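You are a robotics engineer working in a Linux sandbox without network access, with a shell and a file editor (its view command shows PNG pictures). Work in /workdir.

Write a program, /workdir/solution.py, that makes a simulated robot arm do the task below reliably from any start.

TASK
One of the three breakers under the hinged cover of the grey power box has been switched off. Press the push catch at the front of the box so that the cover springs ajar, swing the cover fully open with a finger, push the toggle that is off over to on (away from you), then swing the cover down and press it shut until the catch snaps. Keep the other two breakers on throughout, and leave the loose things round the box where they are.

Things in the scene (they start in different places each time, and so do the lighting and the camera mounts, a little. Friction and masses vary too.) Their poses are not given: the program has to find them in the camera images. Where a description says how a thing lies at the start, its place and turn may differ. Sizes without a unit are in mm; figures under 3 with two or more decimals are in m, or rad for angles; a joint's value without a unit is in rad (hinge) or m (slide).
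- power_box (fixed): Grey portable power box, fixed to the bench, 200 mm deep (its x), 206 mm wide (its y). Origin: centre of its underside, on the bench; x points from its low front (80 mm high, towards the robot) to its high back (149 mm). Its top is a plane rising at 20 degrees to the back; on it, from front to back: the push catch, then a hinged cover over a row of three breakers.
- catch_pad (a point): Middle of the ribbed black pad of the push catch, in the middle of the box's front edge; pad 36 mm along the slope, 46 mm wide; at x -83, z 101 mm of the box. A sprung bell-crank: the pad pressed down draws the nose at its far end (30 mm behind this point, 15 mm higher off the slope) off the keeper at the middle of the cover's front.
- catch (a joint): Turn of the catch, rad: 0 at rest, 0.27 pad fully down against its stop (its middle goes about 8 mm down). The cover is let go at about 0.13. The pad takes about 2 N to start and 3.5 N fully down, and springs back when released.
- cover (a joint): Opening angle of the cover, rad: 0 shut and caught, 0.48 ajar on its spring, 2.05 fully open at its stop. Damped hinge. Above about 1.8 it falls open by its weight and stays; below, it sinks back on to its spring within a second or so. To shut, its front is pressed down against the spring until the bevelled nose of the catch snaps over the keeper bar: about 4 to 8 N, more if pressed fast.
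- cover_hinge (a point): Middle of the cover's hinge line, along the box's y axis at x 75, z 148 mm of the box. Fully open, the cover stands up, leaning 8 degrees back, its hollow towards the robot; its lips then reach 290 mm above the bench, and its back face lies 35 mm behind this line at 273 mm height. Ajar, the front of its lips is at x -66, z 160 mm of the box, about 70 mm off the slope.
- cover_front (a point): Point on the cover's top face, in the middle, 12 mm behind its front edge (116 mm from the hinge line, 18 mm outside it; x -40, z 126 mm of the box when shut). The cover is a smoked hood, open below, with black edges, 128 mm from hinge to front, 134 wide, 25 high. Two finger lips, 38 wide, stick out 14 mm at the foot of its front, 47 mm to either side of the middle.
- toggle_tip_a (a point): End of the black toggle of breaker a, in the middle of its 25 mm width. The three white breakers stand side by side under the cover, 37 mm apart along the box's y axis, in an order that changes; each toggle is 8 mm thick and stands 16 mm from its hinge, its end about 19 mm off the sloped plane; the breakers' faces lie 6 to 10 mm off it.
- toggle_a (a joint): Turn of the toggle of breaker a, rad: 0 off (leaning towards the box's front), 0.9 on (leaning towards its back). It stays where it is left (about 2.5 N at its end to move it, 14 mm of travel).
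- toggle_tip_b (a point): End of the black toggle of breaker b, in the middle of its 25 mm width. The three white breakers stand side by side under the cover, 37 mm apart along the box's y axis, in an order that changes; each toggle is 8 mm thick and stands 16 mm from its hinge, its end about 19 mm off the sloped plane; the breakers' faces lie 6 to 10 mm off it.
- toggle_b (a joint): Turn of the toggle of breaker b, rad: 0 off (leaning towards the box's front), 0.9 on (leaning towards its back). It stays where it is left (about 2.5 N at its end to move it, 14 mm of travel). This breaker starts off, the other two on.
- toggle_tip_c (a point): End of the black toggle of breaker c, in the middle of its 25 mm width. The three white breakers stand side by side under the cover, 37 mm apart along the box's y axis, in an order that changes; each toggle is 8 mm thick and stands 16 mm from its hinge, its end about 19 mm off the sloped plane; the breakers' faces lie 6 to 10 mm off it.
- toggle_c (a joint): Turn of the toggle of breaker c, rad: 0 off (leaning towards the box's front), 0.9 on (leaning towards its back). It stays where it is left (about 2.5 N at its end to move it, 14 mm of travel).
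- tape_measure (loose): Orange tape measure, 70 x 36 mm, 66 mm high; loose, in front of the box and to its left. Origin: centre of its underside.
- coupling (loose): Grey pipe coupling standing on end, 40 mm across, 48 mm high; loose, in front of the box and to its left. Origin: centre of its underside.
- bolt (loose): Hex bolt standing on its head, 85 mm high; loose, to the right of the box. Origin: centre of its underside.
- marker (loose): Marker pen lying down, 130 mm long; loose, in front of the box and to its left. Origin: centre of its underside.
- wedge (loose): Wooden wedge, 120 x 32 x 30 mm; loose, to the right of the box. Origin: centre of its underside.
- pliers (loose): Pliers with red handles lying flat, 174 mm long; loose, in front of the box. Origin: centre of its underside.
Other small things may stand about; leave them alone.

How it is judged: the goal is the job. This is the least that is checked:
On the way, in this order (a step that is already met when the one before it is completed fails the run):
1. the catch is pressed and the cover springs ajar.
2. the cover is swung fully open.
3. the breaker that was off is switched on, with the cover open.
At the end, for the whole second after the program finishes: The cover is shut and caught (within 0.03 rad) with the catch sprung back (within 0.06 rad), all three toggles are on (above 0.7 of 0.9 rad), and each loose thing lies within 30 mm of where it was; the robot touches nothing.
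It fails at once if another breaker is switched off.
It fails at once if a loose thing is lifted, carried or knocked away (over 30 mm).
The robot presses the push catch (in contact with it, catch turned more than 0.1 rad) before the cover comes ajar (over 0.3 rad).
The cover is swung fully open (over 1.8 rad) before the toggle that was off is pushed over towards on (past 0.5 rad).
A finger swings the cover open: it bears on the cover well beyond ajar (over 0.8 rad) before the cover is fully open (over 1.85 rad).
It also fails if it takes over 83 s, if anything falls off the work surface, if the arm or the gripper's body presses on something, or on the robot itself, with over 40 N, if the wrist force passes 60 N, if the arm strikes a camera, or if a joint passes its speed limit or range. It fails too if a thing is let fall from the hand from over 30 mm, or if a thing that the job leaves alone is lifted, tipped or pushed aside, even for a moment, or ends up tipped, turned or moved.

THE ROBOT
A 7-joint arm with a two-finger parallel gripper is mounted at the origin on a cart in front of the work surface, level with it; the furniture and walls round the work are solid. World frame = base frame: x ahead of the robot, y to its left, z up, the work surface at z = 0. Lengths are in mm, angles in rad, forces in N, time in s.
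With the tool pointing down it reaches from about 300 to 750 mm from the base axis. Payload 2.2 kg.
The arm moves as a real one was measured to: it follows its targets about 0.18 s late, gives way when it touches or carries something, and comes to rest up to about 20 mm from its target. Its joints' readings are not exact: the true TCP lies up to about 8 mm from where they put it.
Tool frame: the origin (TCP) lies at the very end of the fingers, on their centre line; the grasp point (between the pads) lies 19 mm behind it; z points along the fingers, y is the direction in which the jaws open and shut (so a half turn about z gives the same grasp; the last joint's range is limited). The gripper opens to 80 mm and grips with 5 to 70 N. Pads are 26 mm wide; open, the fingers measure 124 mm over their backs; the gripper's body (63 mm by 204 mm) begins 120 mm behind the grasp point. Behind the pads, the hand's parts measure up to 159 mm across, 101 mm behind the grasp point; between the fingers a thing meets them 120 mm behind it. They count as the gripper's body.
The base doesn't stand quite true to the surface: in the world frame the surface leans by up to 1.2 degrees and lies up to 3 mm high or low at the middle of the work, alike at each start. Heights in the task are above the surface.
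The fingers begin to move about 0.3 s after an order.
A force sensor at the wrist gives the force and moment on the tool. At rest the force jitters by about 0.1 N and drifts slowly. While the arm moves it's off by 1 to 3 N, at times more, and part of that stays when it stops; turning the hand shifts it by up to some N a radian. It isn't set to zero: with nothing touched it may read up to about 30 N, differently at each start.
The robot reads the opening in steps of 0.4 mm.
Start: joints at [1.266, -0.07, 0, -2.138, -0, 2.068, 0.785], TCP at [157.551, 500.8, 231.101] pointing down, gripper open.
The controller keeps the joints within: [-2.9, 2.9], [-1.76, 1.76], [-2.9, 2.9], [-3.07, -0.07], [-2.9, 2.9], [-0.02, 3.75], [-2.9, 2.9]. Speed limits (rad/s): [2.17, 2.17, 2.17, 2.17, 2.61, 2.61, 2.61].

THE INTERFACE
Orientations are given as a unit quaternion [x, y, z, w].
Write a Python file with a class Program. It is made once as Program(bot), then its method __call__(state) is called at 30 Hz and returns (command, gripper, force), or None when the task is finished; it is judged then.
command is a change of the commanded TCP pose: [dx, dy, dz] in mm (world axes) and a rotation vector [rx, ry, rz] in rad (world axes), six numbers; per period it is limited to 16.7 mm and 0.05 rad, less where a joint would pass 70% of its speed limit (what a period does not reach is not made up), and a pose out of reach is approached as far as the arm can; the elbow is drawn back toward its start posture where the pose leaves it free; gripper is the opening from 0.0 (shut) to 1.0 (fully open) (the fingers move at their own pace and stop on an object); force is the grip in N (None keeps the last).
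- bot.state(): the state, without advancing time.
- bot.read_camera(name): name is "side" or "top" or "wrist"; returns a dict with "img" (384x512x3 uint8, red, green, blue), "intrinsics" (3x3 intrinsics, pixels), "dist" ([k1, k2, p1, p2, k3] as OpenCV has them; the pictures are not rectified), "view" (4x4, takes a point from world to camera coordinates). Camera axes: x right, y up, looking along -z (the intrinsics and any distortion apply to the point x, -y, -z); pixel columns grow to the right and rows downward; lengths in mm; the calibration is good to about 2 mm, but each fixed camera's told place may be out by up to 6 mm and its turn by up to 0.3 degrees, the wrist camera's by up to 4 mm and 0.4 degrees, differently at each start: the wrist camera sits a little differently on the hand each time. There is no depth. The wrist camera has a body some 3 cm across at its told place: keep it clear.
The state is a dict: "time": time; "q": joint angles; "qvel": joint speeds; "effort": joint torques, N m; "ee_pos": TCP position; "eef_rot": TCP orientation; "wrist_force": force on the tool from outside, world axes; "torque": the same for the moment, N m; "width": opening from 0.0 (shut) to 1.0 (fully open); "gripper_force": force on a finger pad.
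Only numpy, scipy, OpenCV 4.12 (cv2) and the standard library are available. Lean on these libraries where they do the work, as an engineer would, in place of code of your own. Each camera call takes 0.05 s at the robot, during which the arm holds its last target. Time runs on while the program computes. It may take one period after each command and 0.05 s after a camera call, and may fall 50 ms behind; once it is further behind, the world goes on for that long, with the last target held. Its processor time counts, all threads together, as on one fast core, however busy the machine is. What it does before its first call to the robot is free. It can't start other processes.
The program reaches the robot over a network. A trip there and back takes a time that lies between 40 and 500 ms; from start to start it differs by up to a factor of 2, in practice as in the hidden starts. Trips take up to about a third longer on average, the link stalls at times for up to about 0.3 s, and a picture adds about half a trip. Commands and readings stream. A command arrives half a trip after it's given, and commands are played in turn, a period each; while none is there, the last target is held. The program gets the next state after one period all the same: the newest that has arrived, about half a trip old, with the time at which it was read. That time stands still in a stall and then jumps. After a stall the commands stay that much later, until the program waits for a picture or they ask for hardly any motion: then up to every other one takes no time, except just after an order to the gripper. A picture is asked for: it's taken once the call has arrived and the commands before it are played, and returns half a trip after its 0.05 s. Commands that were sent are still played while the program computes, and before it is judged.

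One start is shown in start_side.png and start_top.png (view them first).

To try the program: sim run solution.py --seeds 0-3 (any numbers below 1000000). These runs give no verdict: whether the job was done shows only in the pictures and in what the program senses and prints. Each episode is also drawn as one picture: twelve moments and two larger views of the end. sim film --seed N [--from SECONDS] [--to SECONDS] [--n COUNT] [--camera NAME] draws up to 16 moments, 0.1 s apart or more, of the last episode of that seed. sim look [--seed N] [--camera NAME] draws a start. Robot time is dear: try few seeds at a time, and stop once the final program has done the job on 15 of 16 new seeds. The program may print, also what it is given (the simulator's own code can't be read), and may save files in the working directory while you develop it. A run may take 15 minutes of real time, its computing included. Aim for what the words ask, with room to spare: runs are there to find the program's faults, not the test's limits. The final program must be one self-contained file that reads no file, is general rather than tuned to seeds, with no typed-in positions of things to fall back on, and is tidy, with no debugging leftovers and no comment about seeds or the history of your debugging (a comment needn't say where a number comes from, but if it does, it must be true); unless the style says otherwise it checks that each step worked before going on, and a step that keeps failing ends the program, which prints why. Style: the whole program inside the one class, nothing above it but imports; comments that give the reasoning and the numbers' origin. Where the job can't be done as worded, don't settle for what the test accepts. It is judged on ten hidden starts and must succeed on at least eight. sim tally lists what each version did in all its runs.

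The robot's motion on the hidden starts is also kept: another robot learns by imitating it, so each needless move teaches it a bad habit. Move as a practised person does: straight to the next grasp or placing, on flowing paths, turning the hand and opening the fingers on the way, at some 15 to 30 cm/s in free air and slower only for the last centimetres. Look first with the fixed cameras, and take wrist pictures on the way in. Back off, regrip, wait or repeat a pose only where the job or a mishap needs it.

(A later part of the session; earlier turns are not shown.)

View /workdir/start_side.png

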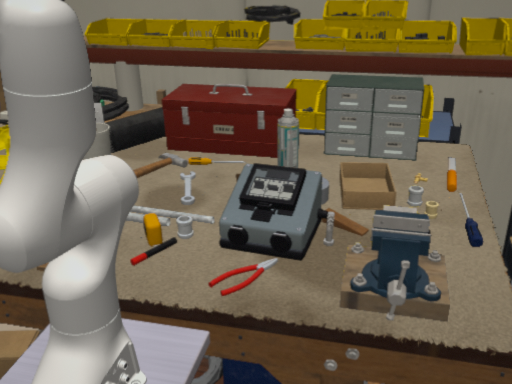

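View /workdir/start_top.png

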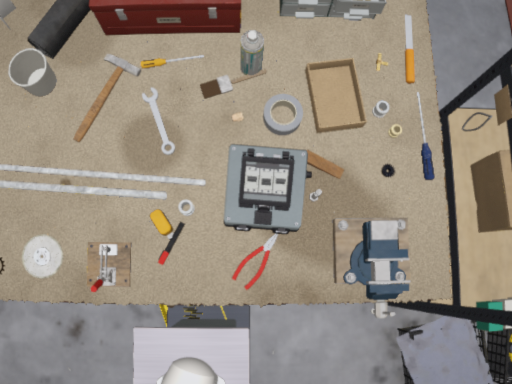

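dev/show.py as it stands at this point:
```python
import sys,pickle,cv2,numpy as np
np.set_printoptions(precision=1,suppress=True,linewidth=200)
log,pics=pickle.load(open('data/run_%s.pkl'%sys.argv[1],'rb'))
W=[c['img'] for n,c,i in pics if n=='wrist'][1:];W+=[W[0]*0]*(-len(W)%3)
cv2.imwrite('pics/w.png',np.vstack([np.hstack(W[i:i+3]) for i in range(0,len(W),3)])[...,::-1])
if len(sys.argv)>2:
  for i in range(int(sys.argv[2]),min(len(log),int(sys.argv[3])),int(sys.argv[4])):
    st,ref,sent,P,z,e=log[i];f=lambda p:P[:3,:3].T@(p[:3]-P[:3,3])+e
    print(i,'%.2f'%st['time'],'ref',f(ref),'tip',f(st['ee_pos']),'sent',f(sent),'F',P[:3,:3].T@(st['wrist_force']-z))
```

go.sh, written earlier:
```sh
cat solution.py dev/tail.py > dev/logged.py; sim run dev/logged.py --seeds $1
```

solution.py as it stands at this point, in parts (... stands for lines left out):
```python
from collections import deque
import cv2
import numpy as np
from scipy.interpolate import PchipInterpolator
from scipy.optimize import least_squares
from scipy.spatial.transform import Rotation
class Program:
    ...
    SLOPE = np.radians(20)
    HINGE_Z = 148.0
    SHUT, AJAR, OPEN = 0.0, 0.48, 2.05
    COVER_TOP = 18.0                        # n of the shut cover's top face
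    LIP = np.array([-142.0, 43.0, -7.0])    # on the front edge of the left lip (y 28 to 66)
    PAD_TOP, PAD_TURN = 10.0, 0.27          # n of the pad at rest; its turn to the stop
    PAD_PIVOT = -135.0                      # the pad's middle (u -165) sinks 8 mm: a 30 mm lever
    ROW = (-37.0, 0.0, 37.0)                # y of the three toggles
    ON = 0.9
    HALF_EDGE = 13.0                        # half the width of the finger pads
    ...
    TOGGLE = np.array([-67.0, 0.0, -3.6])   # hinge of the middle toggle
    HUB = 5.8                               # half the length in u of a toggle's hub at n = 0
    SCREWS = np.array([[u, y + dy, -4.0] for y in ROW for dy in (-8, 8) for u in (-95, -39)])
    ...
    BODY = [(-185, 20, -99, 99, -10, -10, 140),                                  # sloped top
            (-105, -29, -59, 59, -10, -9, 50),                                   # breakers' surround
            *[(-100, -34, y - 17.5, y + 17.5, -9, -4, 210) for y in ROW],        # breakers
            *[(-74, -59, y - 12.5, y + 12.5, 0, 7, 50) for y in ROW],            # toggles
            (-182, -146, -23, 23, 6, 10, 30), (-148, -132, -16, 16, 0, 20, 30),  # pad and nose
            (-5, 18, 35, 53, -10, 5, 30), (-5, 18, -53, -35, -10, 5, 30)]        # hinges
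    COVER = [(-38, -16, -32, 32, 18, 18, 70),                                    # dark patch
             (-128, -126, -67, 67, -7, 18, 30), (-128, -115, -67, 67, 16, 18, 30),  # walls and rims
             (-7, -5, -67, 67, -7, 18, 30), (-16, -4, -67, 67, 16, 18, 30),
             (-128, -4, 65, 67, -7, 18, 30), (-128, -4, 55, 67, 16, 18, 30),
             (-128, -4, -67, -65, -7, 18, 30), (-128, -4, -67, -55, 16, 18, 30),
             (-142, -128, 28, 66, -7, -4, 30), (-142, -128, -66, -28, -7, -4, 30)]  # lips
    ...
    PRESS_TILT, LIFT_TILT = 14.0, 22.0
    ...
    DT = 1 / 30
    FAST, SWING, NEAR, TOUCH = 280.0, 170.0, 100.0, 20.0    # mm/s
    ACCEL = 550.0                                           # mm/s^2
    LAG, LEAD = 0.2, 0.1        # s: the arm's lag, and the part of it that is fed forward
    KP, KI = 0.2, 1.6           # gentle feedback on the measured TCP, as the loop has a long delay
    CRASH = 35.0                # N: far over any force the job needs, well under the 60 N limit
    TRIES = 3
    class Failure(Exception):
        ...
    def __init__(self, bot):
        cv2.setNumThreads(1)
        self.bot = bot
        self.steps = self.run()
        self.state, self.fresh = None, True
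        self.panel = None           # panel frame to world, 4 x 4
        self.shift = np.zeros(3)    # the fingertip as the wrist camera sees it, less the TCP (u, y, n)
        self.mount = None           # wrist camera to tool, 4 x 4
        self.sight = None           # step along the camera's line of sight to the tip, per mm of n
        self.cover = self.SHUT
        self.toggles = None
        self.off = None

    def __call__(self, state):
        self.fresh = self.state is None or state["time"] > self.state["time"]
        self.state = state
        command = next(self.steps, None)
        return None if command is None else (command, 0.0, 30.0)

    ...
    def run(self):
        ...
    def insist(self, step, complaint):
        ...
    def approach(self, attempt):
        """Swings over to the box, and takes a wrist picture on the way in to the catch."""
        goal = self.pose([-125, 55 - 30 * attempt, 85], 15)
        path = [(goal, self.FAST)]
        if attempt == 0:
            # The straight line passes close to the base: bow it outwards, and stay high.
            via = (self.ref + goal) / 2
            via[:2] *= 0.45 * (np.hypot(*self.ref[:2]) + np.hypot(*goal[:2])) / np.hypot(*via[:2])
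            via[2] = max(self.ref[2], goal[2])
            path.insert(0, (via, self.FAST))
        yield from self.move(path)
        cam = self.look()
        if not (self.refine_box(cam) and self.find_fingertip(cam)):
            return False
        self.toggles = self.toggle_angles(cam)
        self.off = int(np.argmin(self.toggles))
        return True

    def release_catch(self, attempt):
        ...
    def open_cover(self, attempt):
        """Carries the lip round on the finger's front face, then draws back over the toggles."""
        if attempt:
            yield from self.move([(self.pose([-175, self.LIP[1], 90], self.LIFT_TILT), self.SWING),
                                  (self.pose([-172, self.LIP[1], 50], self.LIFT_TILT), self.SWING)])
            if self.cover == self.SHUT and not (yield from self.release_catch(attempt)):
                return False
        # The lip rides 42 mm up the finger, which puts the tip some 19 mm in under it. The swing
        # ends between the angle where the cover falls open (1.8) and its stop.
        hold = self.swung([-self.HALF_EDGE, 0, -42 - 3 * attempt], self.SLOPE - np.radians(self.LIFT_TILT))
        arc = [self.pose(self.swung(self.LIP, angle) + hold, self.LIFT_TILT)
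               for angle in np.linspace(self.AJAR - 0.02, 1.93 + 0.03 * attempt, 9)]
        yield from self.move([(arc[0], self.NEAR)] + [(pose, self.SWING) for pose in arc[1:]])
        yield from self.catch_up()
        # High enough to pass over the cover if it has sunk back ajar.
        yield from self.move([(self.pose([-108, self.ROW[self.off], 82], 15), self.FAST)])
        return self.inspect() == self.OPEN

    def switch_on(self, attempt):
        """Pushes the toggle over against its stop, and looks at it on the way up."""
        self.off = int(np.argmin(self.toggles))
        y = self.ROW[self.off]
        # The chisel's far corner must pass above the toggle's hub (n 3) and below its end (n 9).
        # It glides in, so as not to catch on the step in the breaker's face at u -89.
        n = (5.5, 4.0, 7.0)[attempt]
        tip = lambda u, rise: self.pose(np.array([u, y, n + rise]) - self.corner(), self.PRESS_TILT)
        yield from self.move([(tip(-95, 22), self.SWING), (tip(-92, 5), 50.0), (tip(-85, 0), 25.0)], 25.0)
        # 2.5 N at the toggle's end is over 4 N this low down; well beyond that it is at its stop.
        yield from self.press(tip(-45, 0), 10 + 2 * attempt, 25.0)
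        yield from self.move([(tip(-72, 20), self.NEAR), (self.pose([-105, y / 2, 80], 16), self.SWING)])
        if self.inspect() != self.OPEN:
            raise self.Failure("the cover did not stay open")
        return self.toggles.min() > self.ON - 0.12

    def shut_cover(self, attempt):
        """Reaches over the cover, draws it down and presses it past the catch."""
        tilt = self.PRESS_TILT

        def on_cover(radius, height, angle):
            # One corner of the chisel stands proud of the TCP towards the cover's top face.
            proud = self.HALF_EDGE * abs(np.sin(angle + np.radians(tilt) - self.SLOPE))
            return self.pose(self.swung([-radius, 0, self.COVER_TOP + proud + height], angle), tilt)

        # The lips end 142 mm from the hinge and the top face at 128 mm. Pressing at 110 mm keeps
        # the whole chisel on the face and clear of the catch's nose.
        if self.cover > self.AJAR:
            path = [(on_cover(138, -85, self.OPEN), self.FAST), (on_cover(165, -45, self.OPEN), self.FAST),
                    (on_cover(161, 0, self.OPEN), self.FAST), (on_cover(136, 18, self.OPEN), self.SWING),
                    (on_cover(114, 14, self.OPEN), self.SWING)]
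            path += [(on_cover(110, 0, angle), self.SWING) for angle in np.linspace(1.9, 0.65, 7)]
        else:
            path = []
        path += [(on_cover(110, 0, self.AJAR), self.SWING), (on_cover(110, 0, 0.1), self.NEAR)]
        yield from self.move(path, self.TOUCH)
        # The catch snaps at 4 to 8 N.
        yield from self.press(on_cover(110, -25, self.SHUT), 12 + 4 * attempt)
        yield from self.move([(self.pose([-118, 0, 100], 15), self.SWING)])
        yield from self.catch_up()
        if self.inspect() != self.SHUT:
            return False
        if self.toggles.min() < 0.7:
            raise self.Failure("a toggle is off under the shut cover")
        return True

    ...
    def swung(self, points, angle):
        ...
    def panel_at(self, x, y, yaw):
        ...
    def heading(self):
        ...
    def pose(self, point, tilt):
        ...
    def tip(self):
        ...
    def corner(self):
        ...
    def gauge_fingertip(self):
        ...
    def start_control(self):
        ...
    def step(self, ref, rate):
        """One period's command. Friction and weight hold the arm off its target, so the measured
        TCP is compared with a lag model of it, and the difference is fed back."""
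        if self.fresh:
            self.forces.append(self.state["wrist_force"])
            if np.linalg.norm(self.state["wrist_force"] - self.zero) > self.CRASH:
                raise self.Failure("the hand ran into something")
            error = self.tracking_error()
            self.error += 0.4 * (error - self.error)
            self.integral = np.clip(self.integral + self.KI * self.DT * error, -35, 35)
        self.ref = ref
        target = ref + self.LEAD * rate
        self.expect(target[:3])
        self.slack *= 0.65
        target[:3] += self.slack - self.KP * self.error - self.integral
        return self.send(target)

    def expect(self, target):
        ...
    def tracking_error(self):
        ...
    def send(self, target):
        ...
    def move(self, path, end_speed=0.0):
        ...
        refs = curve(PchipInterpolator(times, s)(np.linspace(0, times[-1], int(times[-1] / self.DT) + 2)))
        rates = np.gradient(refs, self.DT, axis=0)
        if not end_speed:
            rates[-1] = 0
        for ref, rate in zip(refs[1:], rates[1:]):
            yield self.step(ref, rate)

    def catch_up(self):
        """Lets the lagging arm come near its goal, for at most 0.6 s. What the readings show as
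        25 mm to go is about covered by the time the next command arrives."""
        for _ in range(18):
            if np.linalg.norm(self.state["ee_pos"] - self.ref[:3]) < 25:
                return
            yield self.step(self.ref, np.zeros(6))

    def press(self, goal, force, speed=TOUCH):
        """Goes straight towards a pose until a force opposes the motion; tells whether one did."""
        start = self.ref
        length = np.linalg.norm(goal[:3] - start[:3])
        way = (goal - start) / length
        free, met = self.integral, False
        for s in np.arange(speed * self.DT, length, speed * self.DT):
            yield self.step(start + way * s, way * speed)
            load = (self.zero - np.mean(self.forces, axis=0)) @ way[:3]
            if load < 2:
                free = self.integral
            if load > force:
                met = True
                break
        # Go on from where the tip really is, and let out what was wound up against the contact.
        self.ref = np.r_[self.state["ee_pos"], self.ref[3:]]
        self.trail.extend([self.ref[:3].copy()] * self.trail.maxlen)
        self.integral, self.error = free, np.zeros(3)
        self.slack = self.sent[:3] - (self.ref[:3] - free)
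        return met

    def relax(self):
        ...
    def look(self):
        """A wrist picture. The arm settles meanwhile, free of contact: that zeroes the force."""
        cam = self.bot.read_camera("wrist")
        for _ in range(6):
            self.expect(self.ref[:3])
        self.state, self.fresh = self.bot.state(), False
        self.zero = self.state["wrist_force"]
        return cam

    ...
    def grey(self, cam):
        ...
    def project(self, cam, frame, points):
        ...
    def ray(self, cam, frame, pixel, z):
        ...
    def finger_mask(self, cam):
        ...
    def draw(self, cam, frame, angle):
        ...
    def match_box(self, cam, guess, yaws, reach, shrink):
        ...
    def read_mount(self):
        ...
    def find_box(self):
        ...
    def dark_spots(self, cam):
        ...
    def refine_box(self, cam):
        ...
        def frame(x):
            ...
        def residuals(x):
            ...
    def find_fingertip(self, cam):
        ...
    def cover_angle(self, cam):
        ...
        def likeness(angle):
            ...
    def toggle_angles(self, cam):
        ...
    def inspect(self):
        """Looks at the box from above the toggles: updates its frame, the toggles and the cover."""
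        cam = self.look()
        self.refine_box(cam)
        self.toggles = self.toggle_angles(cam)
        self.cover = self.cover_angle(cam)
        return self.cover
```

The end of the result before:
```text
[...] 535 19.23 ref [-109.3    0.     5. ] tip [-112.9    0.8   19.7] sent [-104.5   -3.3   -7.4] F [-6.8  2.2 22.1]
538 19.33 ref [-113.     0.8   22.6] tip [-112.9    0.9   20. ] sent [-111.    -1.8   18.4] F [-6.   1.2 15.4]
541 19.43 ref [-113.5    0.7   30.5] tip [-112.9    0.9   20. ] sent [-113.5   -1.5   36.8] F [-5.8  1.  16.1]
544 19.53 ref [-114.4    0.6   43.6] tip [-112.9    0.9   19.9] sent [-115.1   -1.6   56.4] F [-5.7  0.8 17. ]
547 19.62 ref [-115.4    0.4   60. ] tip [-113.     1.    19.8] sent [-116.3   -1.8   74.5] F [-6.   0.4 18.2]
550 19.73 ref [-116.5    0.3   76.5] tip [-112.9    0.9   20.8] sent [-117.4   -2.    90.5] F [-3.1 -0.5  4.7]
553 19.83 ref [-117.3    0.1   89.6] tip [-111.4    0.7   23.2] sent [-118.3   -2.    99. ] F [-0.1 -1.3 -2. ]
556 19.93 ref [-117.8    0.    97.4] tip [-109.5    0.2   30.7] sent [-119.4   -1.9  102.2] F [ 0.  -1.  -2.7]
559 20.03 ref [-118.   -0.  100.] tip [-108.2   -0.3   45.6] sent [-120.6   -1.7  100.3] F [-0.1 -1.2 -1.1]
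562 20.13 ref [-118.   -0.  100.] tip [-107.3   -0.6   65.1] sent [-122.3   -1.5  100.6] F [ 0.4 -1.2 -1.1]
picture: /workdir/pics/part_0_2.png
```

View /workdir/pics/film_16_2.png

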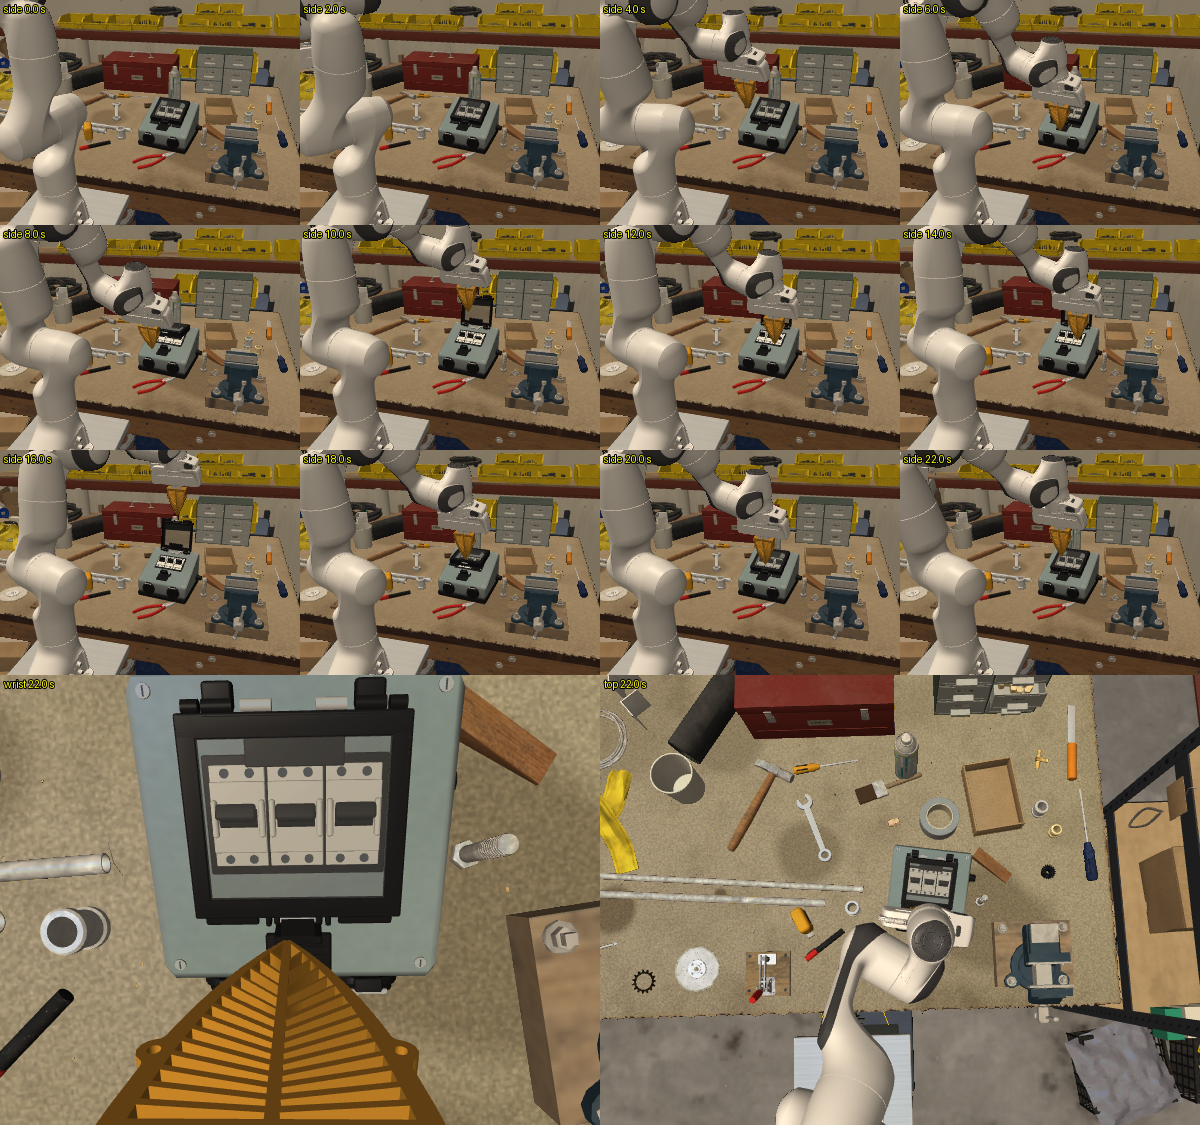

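```bash
cd /workdir; python3 - <<'E'
s=open('solution.py').read()
a=s.index("        # The chisel's far corner must pass above");b=s.index("        if self.inspect() != self.OPEN:")
s=s[:a]+'''        # The chisel's far corner must pass above the toggle's hub (n 3) and below its end (n 9).
        n = (5.5, 4.0, 7.0)[attempt]

        def corner_at(u, rise=0):
            return self.pose(np.array([u, y, n + rise]) - self.corner(), self.PRESS_TILT)

        # Come down 10 mm short of the toggle, and push once the corner is nearly at its height.
        yield from self.move([(corner_at(-91, 16), self.SWING), (corner_at(-87), self.NEAR)])
        yield from self.until(lambda: (self.tip() + self.corner())[2] < n + 4)
        # 2.5 N at the toggle's end is over 4 N this low down; well beyond that it is at its stop.
        # The arm is softer in this direction, so it can go faster than TOUCH.
        yield from self.press(corner_at(-35), 10 + 2 * attempt, 1.5 * self.TOUCH)
        yield from self.move([(corner_at(-72, 20), self.NEAR), (self.pose([-105, y / 2, 80], 16), self.SWING)])
'''+s[b:]
a=s.index("    def catch_up(self):");b=s.index("    def press(")
s=s[:a]+'''    def until(self, ready):
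        """Holds the target while the lagging arm comes up to it, for at most a second."""
        for _ in range(30):
            if ready():
                return
            yield self.step(self.ref, np.zeros(6))

    def nearly_there(self):
        """What the late readings show as 25 mm to go is covered before a new command acts."""
        return np.linalg.norm(self.state["ee_pos"] - self.ref[:3]) < 25

'''+s[b:]
s=s.replace("self.catch_up()","self.until(self.nearly_there)")
s=s.replace('''            yield self.step(start + way * s, way * speed)
''','''            yield self.step(start + way * s, way * speed)
            if self.stale > 2:      # the link has stalled: do not press on blind
                yield from self.until(lambda: not self.stale)
''')
s=s.replace('''        self.state, self.fresh = None, True
''','''        self.state = None
        self.stale = 0              # periods since the last new reading
''')
s=s.replace('''        self.fresh = self.state is None or state["time"] > self.state["time"]
''','''        self.stale = self.stale + 1 if self.state and state["time"] <= self.state["time"] else 0
''').replace("        if self.fresh:","        if not self.stale:").replace("self.state, self.fresh = self.bot.state(), False","self.state, self.stale = self.bot.state(), 1")
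s=s.replace('''        self.cover = self.SHUT
        self.toggles = None
        self.off = None
''','''        self.cover = self.SHUT      # the cover's angle and the toggles' angles, as last seen
        self.toggles = None
''')
s=s.replace('''        self.toggles = self.toggle_angles(cam)
        self.off = int(np.argmin(self.toggles))
''','''        self.toggles = self.toggle_angles(cam)
''').replace('''        self.off = int(np.argmin(self.toggles))
        y = self.ROW[self.off]''','''        y = self.ROW[np.argmin(self.toggles)]''').replace("self.ROW[self.off]","self.ROW[np.argmin(self.toggles)]")
open('solution.py','w').write(s)
E
cat > dev/tog.py <<'E'
import sys,pickle,glob,os,numpy as np
np.set_printoptions(precision=1,suppress=True,linewidth=220)
for f in sorted(glob.glob('data/run_*.pkl'),key=os.path.getmtime)[-int(sys.argv[1]):]:
    log,pics=pickle.load(open(f,'rb'));I=[p[2] for p in pics]
    T=np.array([l[3][:3,:3].T@(l[0]['ee_pos']-l[3][:3,3])+l[5] for l in log]);F=np.array([l[3][:3,:3].T@(l[0]['wrist_force']-l[4]) for l in log])
    C=(T+[12.9,0,-1.36])[I[4]:I[5]];low=C[:,2]<16;c=C[low]
    at=lambda u:c[np.argmax(c[:,0]>u)]
    f2=F[I[4]:I[5]][low];mv=(c[:,0]>-80)&(c[:,0]<c[:,0].max()-3)
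    S=T[I[5]:I[6]];r=.461*S[:,0]+.887*S[:,2];nc=.887*S[:,0]-.461*S[:,2];k=np.argmax(nc)
    clear=np.hypot(np.maximum(r[:k]-5-142,0),np.maximum(np.maximum(nc[:k]-12-18,-7-nc[:k]-12),0))
    print(f[9:-4],'n@-89 %.1f'%at(-89)[2],'@-78',at(-78),'minn %.1f'%c[:,2].min(),'end',c[c[:,0].argmax()],'Fmove %.1f'%-f2[mv,0].min(),'Flift %.1f'%np.linalg.norm(F[I[3]:I[4]],axis=1).max(),'liftend',T[I[3]:I[4]][T[I[3]:I[4],0].argmax()],'over %.0f'%clear.min(),'hook r %.0f'%r[k:k+12].min())
E
sh dev/go.sh 3-7 | grep -v -e refine_box\ True -e drawn; python3 dev/tog.py 5
```

```text
seed 3: ran (21.94 s, 0.1 s of it while the program computed)
  peaks (forces smoothed over 0.04 s; joint_speed as a share of its limit): {'wrist_N': 21.76, 'joint_speed': 0.45}
  printed:
        find_box None  [ 598.16 -258.42  148.    -11.5 ]
        find_fingertip True  [-1.44  1.05  0.12]
        toggle_angles [0.  0.9 0.9]  
    6.5 178 press True tip [-178.36    1.96   -0.63] F [-5.34  1.53 13.41]
        gauge_fingertip None  [0.71 0.85 4.47]
        cover_angle 0.48  
        toggle_angles [0.  0.9 0.9]  
        cover_angle 2.05  
    13.9 391 press True tip [-76.97 -37.52   9.2 ] F [-10.91  -0.34   8.47]
        toggle_angles [0.92 0.9  0.9 ]  
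        cover_angle 2.05  
    19.6 553 press True tip [-110.39    0.56   19.65] F [-7.13  3.51 20.55]
        toggle_angles [0.92 0.9  0.9 ]  
        cover_angle 0.0  
    Done: all three breakers are on and the cover is shut.
    key 1337_5199 q4min -2.76 q4max -1.66 q6max 2.95
seed 4: ran (21.4 s, 0.05 s of it while the program computed)
  peaks (forces smoothed over 0.04 s; joint_speed as a share of its limit): {'wrist_N': 21.44, 'joint_speed': 0.47}
  printed:
        find_box None  [ 594.42 -233.8   148.    -12.5 ]
        find_fingertip True  [ 0.84  0.8  -0.08]
        toggle_angles [0.9 0.  0.9]  
    6.2 170 press True tip [-178.39    2.07    3.87] F [-4.09  0.3  13.72]
        gauge_fingertip None  [ 0.44  0.84 -0.92]
        cover_angle 0.48  
        toggle_angles [ 0.9  -0.02  0.9 ]  
        cover_angle 2.05  
    13.2 365 press False tip [-55.16  -0.39  11.26] F [-4.14 -0.63 10.64]
        toggle_angles [0.9 0.9 0.9]  
        cover_angle 2.05  
    19.0 531 press True tip [-111.38   -0.19   18.52] F [-8.05  2.56 24.92]
        toggle_angles [0.9  0.9  0.88]  
        cover_angle 0.0  
    Done: all three breakers are on and the cover is shut.
    key 1304_5463 q4min -2.77 q4max -1.67 q6max 2.96
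seed 5: ran (21.29 s, 0.1 s of it while the program computed)
  peaks (forces smoothed over 0.04 s; joint_speed as a share of its limit): {'wrist_N': 21.54, 'joint_speed': 0.51}
  printed:
        find_box None  [ 645.72 -208.    148.    -14.5 ]
        find_fingertip True  [ 2.5  -0.16 -0.23]
        toggle_angles [ 0.9  -0.02  0.9 ]  
    6.2 171 press True tip [-178.9     2.03    2.35] F [-5.81  0.94 13.09]
        gauge_fingertip None  [ 2.85 -0.18  0.52]
        cover_angle 0.48  
        toggle_angles [ 0.88 -0.04  0.9 ]  
        cover_angle 2.05  
    13.0 364 press False tip [-56.6   -0.22  11.55] F [-5.67 -0.67 11.6 ]
        toggle_angles [0.9 0.9 0.9]  
        cover_angle 2.05  
    18.8 532 press True tip [-111.29    0.47   19.22] F [-7.21  0.89 20.35]
        toggle_angles [0.9 0.9 0.9]  
        cover_angle 0.0  
    Done: all three breakers are on and the cover is shut.
    key 1327_5317 q4min -2.67 q4max -1.50 q6max 2.95
seed 6: ran (22.0 s, 0.05 s of it while the program computed)
  peaks (forces smoothed over 0.04 s; joint_speed as a share of its limit): {'wrist_N': 19.54, 'joint_speed': 0.47}
  printed:
        find_box None  [ 611.07 -246.77  148.     -3.5 ]
        find_fingertip True  [-2.02 -0.15  0.17]
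        toggle_angles [0.04 0.9  0.88]  
    6.7 180 press True tip [-177.92    1.44   -1.69] F [-5.22  2.06 12.83]
        gauge_fingertip None  [ 0.82 -0.41  5.89]
        cover_angle 0.48  
        toggle_angles [0.04 0.9  0.88]  
        cover_angle 2.05  
    13.6 375 press True tip [-75.7  -37.4   10.34] F [-11.27  -0.41   7.46]
        toggle_angles [0.9  0.9  0.88]  
        cover_angle 2.05  
    19.4 538 press True tip [-111.72    1.05   20.05] F [-5.64  3.09 15.57]
        toggle_angles [0.9  0.9  0.88]  
        cover_angle 0.0  
    Done: all three breakers are on and the cover is shut.
    key 1610_5096 q4min -2.70 q4max -1.60 q6max 2.89
seed 7: ran (25.35 s, 0.05 s of it while the program computed)
  peaks (forces smoothed over 0.04 s; joint_speed as a share of its limit): {'wrist_N': 22.27, 'joint_speed': 0.47}
  printed:
        find_box None  [ 571.47 -216.53  148.    -14.5 ]
        find_fingertip True  [-1.37  2.1   0.13]
        toggle_angles [0.88 0.02 0.9 ]  
    6.4 170 press True tip [-178.96    3.39   -0.11] F [-5.13  1.47 14.52]
        gauge_fingertip None  [0.4  1.87 3.7 ]
        cover_angle 0.48  
        toggle_angles [0.88 0.04 0.9 ]  
        cover_angle 2.05  
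    13.3 365 press False tip [-59.41  -0.68  12.73] F [-3.6  -0.43  6.76]
        toggle_angles [ 0.88 -0.04  0.9 ]  
        cover_angle 2.05  
    Try 1 failed: the toggles are not all on
    17.3 471 press True tip [-76.66  -0.67   8.24] F [-13.29  -2.79   8.78]
        toggle_angles [0.9 0.9 0.9]  
        cover_angle 2.05  
    22.9 632 press True tip [-110.25   -1.25   19.5 ] F [-8.22  0.9  18.74]
        toggle_angles [0.88 0.9  0.9 ]  
        cover_angle 0.0  
    Done: all three breakers are on and the cover is shut.
    key 1594_5131 q4min -2.88 q4max -1.82 q6max 2.97
5 run
1610_5096 n@-89 11.0 @-78 [-74.6 -37.9  13.5] minn 8.7 end [-62.3 -37.5   9.1] Fmove 5.1 Flift 7.8 liftend [33.3 42.1 83.4] over 4 hook r 98
1304_5463 n@-89 10.9 @-78 [-77.3  -1.1  14.2] minn 8.9 end [-36.4  -0.1   9.4] Fmove 5.8 Flift 8.6 liftend [33.5 40.7 82.7] over 1 hook r 95
1327_5317 n@-89 10.7 @-78 [-77.2  -0.3  14.6] minn 9.3 end [-40.   -0.2  10.1] Fmove 6.5 Flift 9.1 liftend [33.7 41.1 82.6] over 1 hook r 97
1337_5199 n@-89 12.4 @-78 [-77.9 -36.9   6.9] minn 5.4 end [-63.8 -37.7   8. ] Fmove 5.9 Flift 9.2 liftend [33.6 41.3 82.9] over 4 hook r 97
1594_5131 n@-89 10.0 @-78 [-77.3  -0.3  13.4] minn 1.7 end [-28.5  -0.    5.9] Fmove 6.2 Flift 11.7 liftend [34.3 43.  82.9] over 53 hook r -28
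```

```bash
cd /workdir; python3 dev/show.py 1594_5131 275 368 2; echo; python3 dev/show.py 1304_5463 285 368 3; echo;python3 dev/show.py 1610_5096 295 378 3
```

```text
275 10.13 ref [-94.6   4.1  83.1] tip [-39.9  17.7  78. ] sent [-104.5    3.6   90.3] F [ 0.1 -0.3 -0.9]
277 10.20 ref [-101.2    2.1   82.5] tip [-56.1  13.2  79. ] sent [-107.9    2.8   90.5] F [-0.8 -1.1 -0.6]
279 10.27 ref [-105.6    0.7   82.2] tip [-70.2   9.7  80.4] sent [-108.9    2.6   90.5] F [-0.3 -0.6  0.1]
281 10.33 ref [-107.6    0.1   82. ] tip [-81.7   7.5  81.9] sent [-108.     2.8   90.4] F [-1.1 -1.  -0.4]
283 10.40 ref [-106.6    2.2   81.9] tip [-89.2   8.5  83.5] sent [-105.3    5.2   88.3] F [-0.8 -1.6  0.3]
285 10.68 ref [-106.8    2.    79.7] tip [-101.7    8.5   85.8] sent [-105.5    3.7   82. ] F [ 0.5 -0.3 -0.1]
287 10.75 ref [-107.2    1.8   75. ] tip [-101.7    8.5   85.8] sent [-106.1    2.4   73. ] F [ 0.3 -0.4 -0.3]
289 10.82 ref [-107.5    1.4   68.1] tip [-101.7    8.5   85.8] sent [-106.1    1.4   62.1] F [ 0.4 -0.4 -0.3]
291 10.88 ref [-107.4    1.    58.8] tip [-102.     8.6   85.6] sent [-105.2    0.4   49. ] F [ 0.3 -0.4  0.1]
293 10.95 ref [-106.9    0.6   47.8] tip [-103.5    8.6   84.6] sent [-103.6   -0.5   36.8] F [ 0.3 -0.2 -0.2]
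295 11.02 ref [-105.8    0.3   36.8] tip [-105.7    8.4   81.9] sent [-101.8   -1.3   26.7] F [0.1 0.6 0. ]
297 11.08 ref [-104.6    0.1   27.3] tip [-107.2    7.7   77. ] sent [-100.6   -2.1   20.4] F [-0.3 -0.2  0.1]
299 11.15 ref [-103.4   -0.    20.1] tip [-107.7    6.7   69.3] sent [-99.2  -2.6  15.8] F [-0.3 -0.5  0.6]
301 11.22 ref [-102.    -0.1   13.9] tip [-108.3    5.5   57.4] sent [-97.2  -2.8  10.8] F [-0.5 -0.7  0.5]
303 11.28 ref [-100.7   -0.     9.3] tip [-109.3    4.6   46.8] sent [-96.2  -3.1   9.7] F [-0.2 -0.7 -0.2]
305 11.35 ref [-100.    -0.     7.2] tip [-110.7    3.6   35.1] sent [-95.5  -3.4  10.7] F [-0.3 -0.4 -0.7]
307 11.37 ref [-99.9  -0.    6.9] tip [-110.9    3.3   32.4] sent [-95.4  -3.5  12.2] F [-0.9  0.  -1.5]
309 11.37 ref [-99.9  -0.    6.9] tip [-110.9    3.3   32.4] sent [-95.4  -3.5  12.2] F [-0.9  0.  -1.5]
311 11.37 ref [-99.9  -0.    6.9] tip [-110.9    3.3   32.4] sent [-95.4  -3.5  12.2] F [-0.9  0.  -1.5]
313 11.37 ref [-99.9  -0.    6.9] tip [-110.9    3.3   32.4] sent [-95.4  -3.5  12.2] F [-0.9  0.  -1.5]
315 11.68 ref [-97.9  -0.    6.9] tip [-106.9   -0.5    9.6] sent [-89.5  -2.9  12.5] F [ 0.3 -0.6 -0.8]
317 11.75 ref [-95.9  -0.    6.9] tip [-105.3   -0.8   10. ] sent [-87.1  -2.6  12.3] F [ 0.1 -0.6  0.1]
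319 11.81 ref [-93.9  -0.    6.9] tip [-104.3   -0.9   10.4] sent [-84.8  -2.4  12. ] F [-0.3 -0.4 -0.4]
321 11.88 ref [-91.9   0.    6.9] tip [-103.3   -1.1   10.8] sent [-82.4  -2.3  11.7] F [-0.6 -0.1 -0.4]
323 11.93 ref [-89.9  -0.    6.9] tip [-102.9   -1.1   10.9] sent [-79.9  -2.1  11.3] F [ 0.2 -0.4 -0.6]
325 12.02 ref [-87.9  -0.    6.9] tip [-102.5   -1.2   11.1] sent [-77.5  -2.   11.1] F [-0.  -0.4 -0.7]
327 12.08 ref [-85.9  -0.    6.9] tip [-102.3   -1.2   11.2] sent [-74.5  -1.9  10.6] F [-0.3 -0.5 -1. ]
329 12.15 ref [-83.9  -0.    6.9] tip [-100.7   -1.1   11.8] sent [-71.7  -1.8  10. ] F [-0.5 -0.5 -0.7]
331 12.22 ref [-81.9  -0.    6.9] tip [-97.9  -0.9  12.8] sent [-69.1  -1.7   9.3] F [ 0.6 -0.1 -0.4]
333 12.28 ref [-79.9  -0.    6.9] tip [-94.7  -0.7  13.9] sent [-66.7  -1.7   8.3] F [ 0.2 -0.1 -0.5]
335 12.35 ref [-77.9  -0.    6.9] tip [-91.6  -0.4  14.6] sent [-64.4  -1.7   7.4] F [-0.2 -0.5 -0.2]
337 12.43 ref [-75.9  -0.    6.9] tip [-88.4  -0.2  14.8] sent [-62.1  -1.7   6.4] F [-0.  -0.5 -0.4]
339 12.48 ref [-73.9  -0.    6.9] tip [-86.2  -0.2  14.6] sent [-59.9  -1.7   5.6] F [-0.6 -0.5 -0.2]
341 12.55 ref [-71.9  -0.    6.9] tip [-84.5  -0.1  14.1] sent [-57.6  -1.7   4.8] F [-2.3 -0.3  1.2]
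343 12.62 ref [-69.9  -0.    6.9] tip [-84.4  -0.2  13.5] sent [-55.   -1.7   4.2] F [-3.3 -0.3  3.4]
345 12.68 ref [-67.9  -0.    6.9] tip [-84.1  -0.3  13.6] sent [-52.2  -1.6   3.5] F [-4.1  0.5  4.1]
347 12.75 ref [-65.9  -0.    6.9] tip [-83.8  -0.2  13.6] sent [-49.2  -1.6   2.8] F [-4.6 -0.2  4.4]
349 12.82 ref [-63.9  -0.    6.9] tip [-83.   -0.3  13.7] sent [-46.   -1.5   2.1] F [-5.2 -0.4  5.9]
351 12.88 ref [-61.9  -0.    6.9] tip [-81.9  -0.4  13.9] sent [-42.9  -1.5   1.3] F [-5.7  0.1  7.3]
353 12.95 ref [-59.9  -0.    6.9] tip [-79.2  -0.5  14.7] sent [-39.9  -1.4   0.4] F [-5.  -0.1  7.3]
355 13.02 ref [-57.9  -0.    6.9] tip [-75.3  -0.5  15.3] sent [-37.3  -1.4  -0.6] F [-2.2 -0.4  4.5]
357 13.08 ref [-55.9  -0.    6.9] tip [-70.9  -0.5  15.2] sent [-35.   -1.3  -1.6] F [-1.6 -0.6  3.4]
359 13.15 ref [-53.9  -0.    6.9] tip [-66.8  -0.4  14.1] sent [-32.9  -1.3  -2.3] F [-3.  -0.3  5.3]
361 13.22 ref [-51.9  -0.    6.9] tip [-63.1  -0.5  13.1] sent [-30.9  -1.2  -2.8] F [-3.3 -0.6  6.3]
363 13.28 ref [-49.9  -0.    6.9] tip [-61.1  -0.6  12.5] sent [-28.8  -1.1  -3.2] F [-4.6 -0.4  9.9]
365 13.35 ref [-59.8  -0.7  12.9] tip [-59.4  -0.7  12.7] sent [-35.1  -1.4   0.5] F [-3.6 -0.4  6.8]
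367 13.42 ref [-61.8  -0.6  13.6] tip [-56.   -0.8  12.7] sent [-46.1  -1.6   5.8] F [-2.5 -0.7  4.8]

285 10.58 ref [-106.5    2.2   79.8] tip [-101.8    7.2   85.2] sent [-106.5    2.8   82.2] F [ 0.8 -0.1 -0. ]
288 10.68 ref [-107.1    1.7   71.9] tip [-101.8    7.2   85.2] sent [-107.3    1.1   68.2] F [ 0.3 -0.4  0.1]
291 10.78 ref [-107.3    1.1   58.8] tip [-102.2    7.3   85. ] sent [-106.5   -0.2   49.4] F [ 0.7 -0.6 -0.1]
294 10.88 ref [-106.3    0.5   42.3] tip [-104.4    7.7   83.3] sent [-104.1   -1.4   31.8] F [ 0.6 -0.2  0.8]
297 10.98 ref [-104.6    0.1   27.3] tip [-107.6    7.2   75.9] sent [-101.9   -2.6   20.7] F [0.9 0.1 1. ]
300 11.08 ref [-102.8   -0.1   16.9] tip [-109.5    4.9   61.9] sent [-99.   -3.   13.3] F [1.  0.  1.6]
303 11.18 ref [-100.7   -0.     9.3] tip [-112.1    2.6   43.8] sent [-96.3  -3.   10.2] F [ 0.3 -1.5 -0.6]
306 11.28 ref [-99.9  -0.    6.9] tip [-113.4    1.3   27.6] sent [-95.1  -3.   12.8] F [ 0.  -0.9 -0.5]
309 11.38 ref [-99.9  -0.    6.9] tip [-112.2    0.7   17.1] sent [-93.2  -3.   13.3] F [-0.5 -0.1 -0.6]
312 11.48 ref [-99.9  -0.    6.9] tip [-109.     0.5   10.9] sent [-91.9  -3.   13.6] F [ 0.6  0.1 -1.6]
315 11.57 ref [-96.9  -0.    6.9] tip [-105.3    0.2   10.5] sent [-85.4  -3.   13.5] F [ 0.3 -0.5 -1. ]
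318 11.68 ref [-93.9  -0.    6.9] tip [-101.    -0.4   12.3] sent [-82.9  -2.9  12.7] F [ 0.9 -0.5 -0. ]
321 11.78 ref [-90.9  -0.    6.9] tip [-97.4  -0.8  13.7] sent [-80.5  -2.7  11.6] F [ 0.4 -0.3 -0.4]
324 11.88 ref [-87.9   0.    6.9] tip [-92.7  -1.1  15.2] sent [-78.2  -2.4  10. ] F [ 0.3 -1.1  0.7]
327 11.98 ref [-84.9   0.    6.9] tip [-88.9  -1.   15.5] sent [-75.8  -2.3   8.3] F [ 0.8 -0.3  0.3]
330 12.08 ref [-81.9  -0.    6.9] tip [-86.4  -0.8  14.6] sent [-73.2  -2.1   7.1] F [ 0.9 -0.5 -0.2]
333 12.18 ref [-78.9  -0.    6.9] tip [-85.4  -0.7  13. ] sent [-70.3  -2.    6.3] F [-1.4 -0.5  3.7]
336 12.28 ref [-75.9  -0.    6.9] tip [-85.2  -0.9  12.9] sent [-66.9  -1.9   5.5] F [-2.3 -0.1  4.8]
339 12.38 ref [-72.9   0.    6.9] tip [-85.   -0.8  13.1] sent [-63.1  -1.7   4.5] F [-2.8 -0.7  4.7]
342 12.48 ref [-69.9   0.    6.9] tip [-84.8  -0.9  12.7] sent [-59.   -1.6   3.6] F [-4.9 -0.5  6.2]
345 12.58 ref [-66.9   0.    6.9] tip [-84.3  -0.9  12.8] sent [-54.6  -1.5   2.6] F [-5.6 -0.7  7. ]
348 12.68 ref [-63.9   0.    6.9] tip [-82.4  -1.   13.3] sent [-50.1  -1.3   1.6] F [-5.5 -0.4  8.7]
351 12.78 ref [-60.9   0.    6.9] tip [-76.4  -1.1  14.7] sent [-46.3  -1.1   0.2] F [-2.4 -0.9  6. ]
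354 12.88 ref [-57.9   0.    6.9] tip [-68.2  -0.6  14.2] sent [-43.4  -1.   -1.1] F [-1.1 -0.3  4.1]
357 12.97 ref [-54.9   0.    6.9] tip [-62.   -0.5  12.3] sent [-41.   -1.   -1.8] F [-2.6 -0.6  8.7]
360 13.08 ref [-51.9   0.    6.9] tip [-60.4  -0.5  11.9] sent [-38.1  -1.   -2.4] F [-5.  -0.2 10.3]
363 13.18 ref [-48.9   0.    6.9] tip [-57.4  -0.5  12. ] sent [-35.   -0.8  -3.2] F [-2.2 -0.7  6.5]
366 13.28 ref [-56.4  -0.4  11.7] tip [-54.7  -0.3  11. ] sent [-44.4  -1.2   2.4] F [-5.2 -0.4 12.4]

295 10.93 ref [-105.2  -35.1   81.5] tip [-105.   -32.7   83.8] sent [-109.7  -31.7   85.4] F [ 0.1 -0.1  0.2]
298 11.03 ref [-106.   -35.4   75.5] tip [-104.9  -31.9   84.2] sent [-109.9  -33.3   73.4] F [0.1 0.  0.3]
301 11.12 ref [-106.7  -35.9   64.1] tip [-105.   -31.5   84. ] sent [-109.9  -34.6   56.4] F [ 0.6 -0.3  0.3]
304 11.23 ref [-106.5  -36.5   48.1] tip [-106.8  -30.3   82.3] sent [-107.8  -35.9   37.6] F [ 0.7 -0.   0.9]
307 11.33 ref [-105.1  -36.9   31.9] tip [-109.7  -29.2   76.1] sent [-104.8  -37.2   23.6] F [0.4 0.3 1.2]
310 11.43 ref [-103.5  -37.    20.2] tip [-111.8  -29.8   63. ] sent [-101.9  -38.3   16.3] F [0.6 0.4 1. ]
313 11.53 ref [-101.3  -37.    11.4] tip [-113.8  -30.3   46.6] sent [-97.9 -39.2  10.5] F [0.6 0.4 0.1]
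316 11.63 ref [-100.   -37.     7.2] tip [-114.8  -30.4   28.3] sent [-96.  -40.2  11.7] F [ 0.3 -0.3 -0.8]
319 11.73 ref [-99.9 -37.    6.9] tip [-112.9  -31.2   16.6] sent [-94.5 -41.1  13.7] F [ 0.3  0.6 -1.2]
322 11.82 ref [-99.9 -37.    6.9] tip [-109.9  -32.4   11.1] sent [-93.2 -41.8  14.1] F [ 0.7  0.1 -0.9]
325 11.93 ref [-96.9 -37.    6.9] tip [-105.8  -34.7   10.4] sent [-86.8 -41.9  14.1] F [ 1.  -0.3 -0.6]
328 12.03 ref [-93.9 -37.    6.9] tip [-101.9  -37.1   12.4] sent [-84.  -41.5  13.4] F [ 0.4  0.  -0. ]
331 12.13 ref [-90.9 -37.    6.9] tip [-97.  -38.9  14.6] sent [-81.8 -40.9  12.1] F [ 0.6 -0.2 -0. ]
334 12.22 ref [-87.9 -37.    6.9] tip [-92.8 -39.1  15.8] sent [-79.6 -40.4  10.5] F [ 0.6 -0.   0.5]
337 12.22 ref [-85.9 -37.    6.9] tip [-92.8 -39.1  15.8] sent [-80.6 -40.4  10.5] F [ 0.6 -0.   0.5]
340 12.43 ref [-83.9 -37.    6.9] tip [-87.  -37.7  14.4] sent [-75.9 -40.4   9.5] F [0.7 0.2 0.3]
343 12.53 ref [-80.9 -37.    6.9] tip [-86.8 -37.7  13.3] sent [-72.8 -40.4   8.6] F [-0.6 -0.3  1.2]
346 12.62 ref [-77.9 -37.    6.9] tip [-87.6 -37.6  12.5] sent [-69.4 -40.3   7.8] F [-0.5 -0.3  0.3]
349 12.73 ref [-74.9 -37.    6.9] tip [-87.6 -37.6  11.8] sent [-65.5 -40.3   7.1] F [-1.4 -0.2  0.5]
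352 12.83 ref [-71.9 -37.    6.9] tip [-87.1 -37.5  11.5] sent [-61.4 -40.2   6.5] F [-3.1 -0.3  1.8]
355 12.93 ref [-68.9 -37.    6.9] tip [-86.9 -37.5  11.2] sent [-56.9 -40.1   5.8] F [-3.9 -0.   2.8]
358 13.03 ref [-65.9 -37.    6.9] tip [-86.6 -37.4  11. ] sent [-51.9 -40.    5.2] F [-5.  -0.4  3. ]
361 13.12 ref [-62.9 -37.    6.9] tip [-85.2 -37.3  10.8] sent [-46.7 -40.    4.6] F [-4.7 -0.1  3. ]
364 13.22 ref [-59.9 -37.    6.9] tip [-81.1 -37.2  10.6] sent [-41.9 -40.    4. ] F [-3.8 -0.8  2.5]
367 13.32 ref [-56.9 -37.    6.9] tip [-75.8 -37.2  10.3] sent [-37.9 -40.    3.5] F [-7.9 -1.7  4.8]
370 13.43 ref [-53.9 -37.    6.9] tip [-76.  -37.3  10.3] sent [-32.9 -39.9   3. ] F [-8.9 -0.7  5.3]
373 13.53 ref [-50.9 -37.    6.9] tip [-75.8 -37.4  10.2] sent [-27.3 -39.8   2.5] F [-10.3  -0.3   7.3]
376 13.62 ref [-76.4 -37.4  11.5] tip [-75.7 -37.4  10.4] sent [-53.3 -40.5  11.5] F [-11.6  -0.6   7.3]
```

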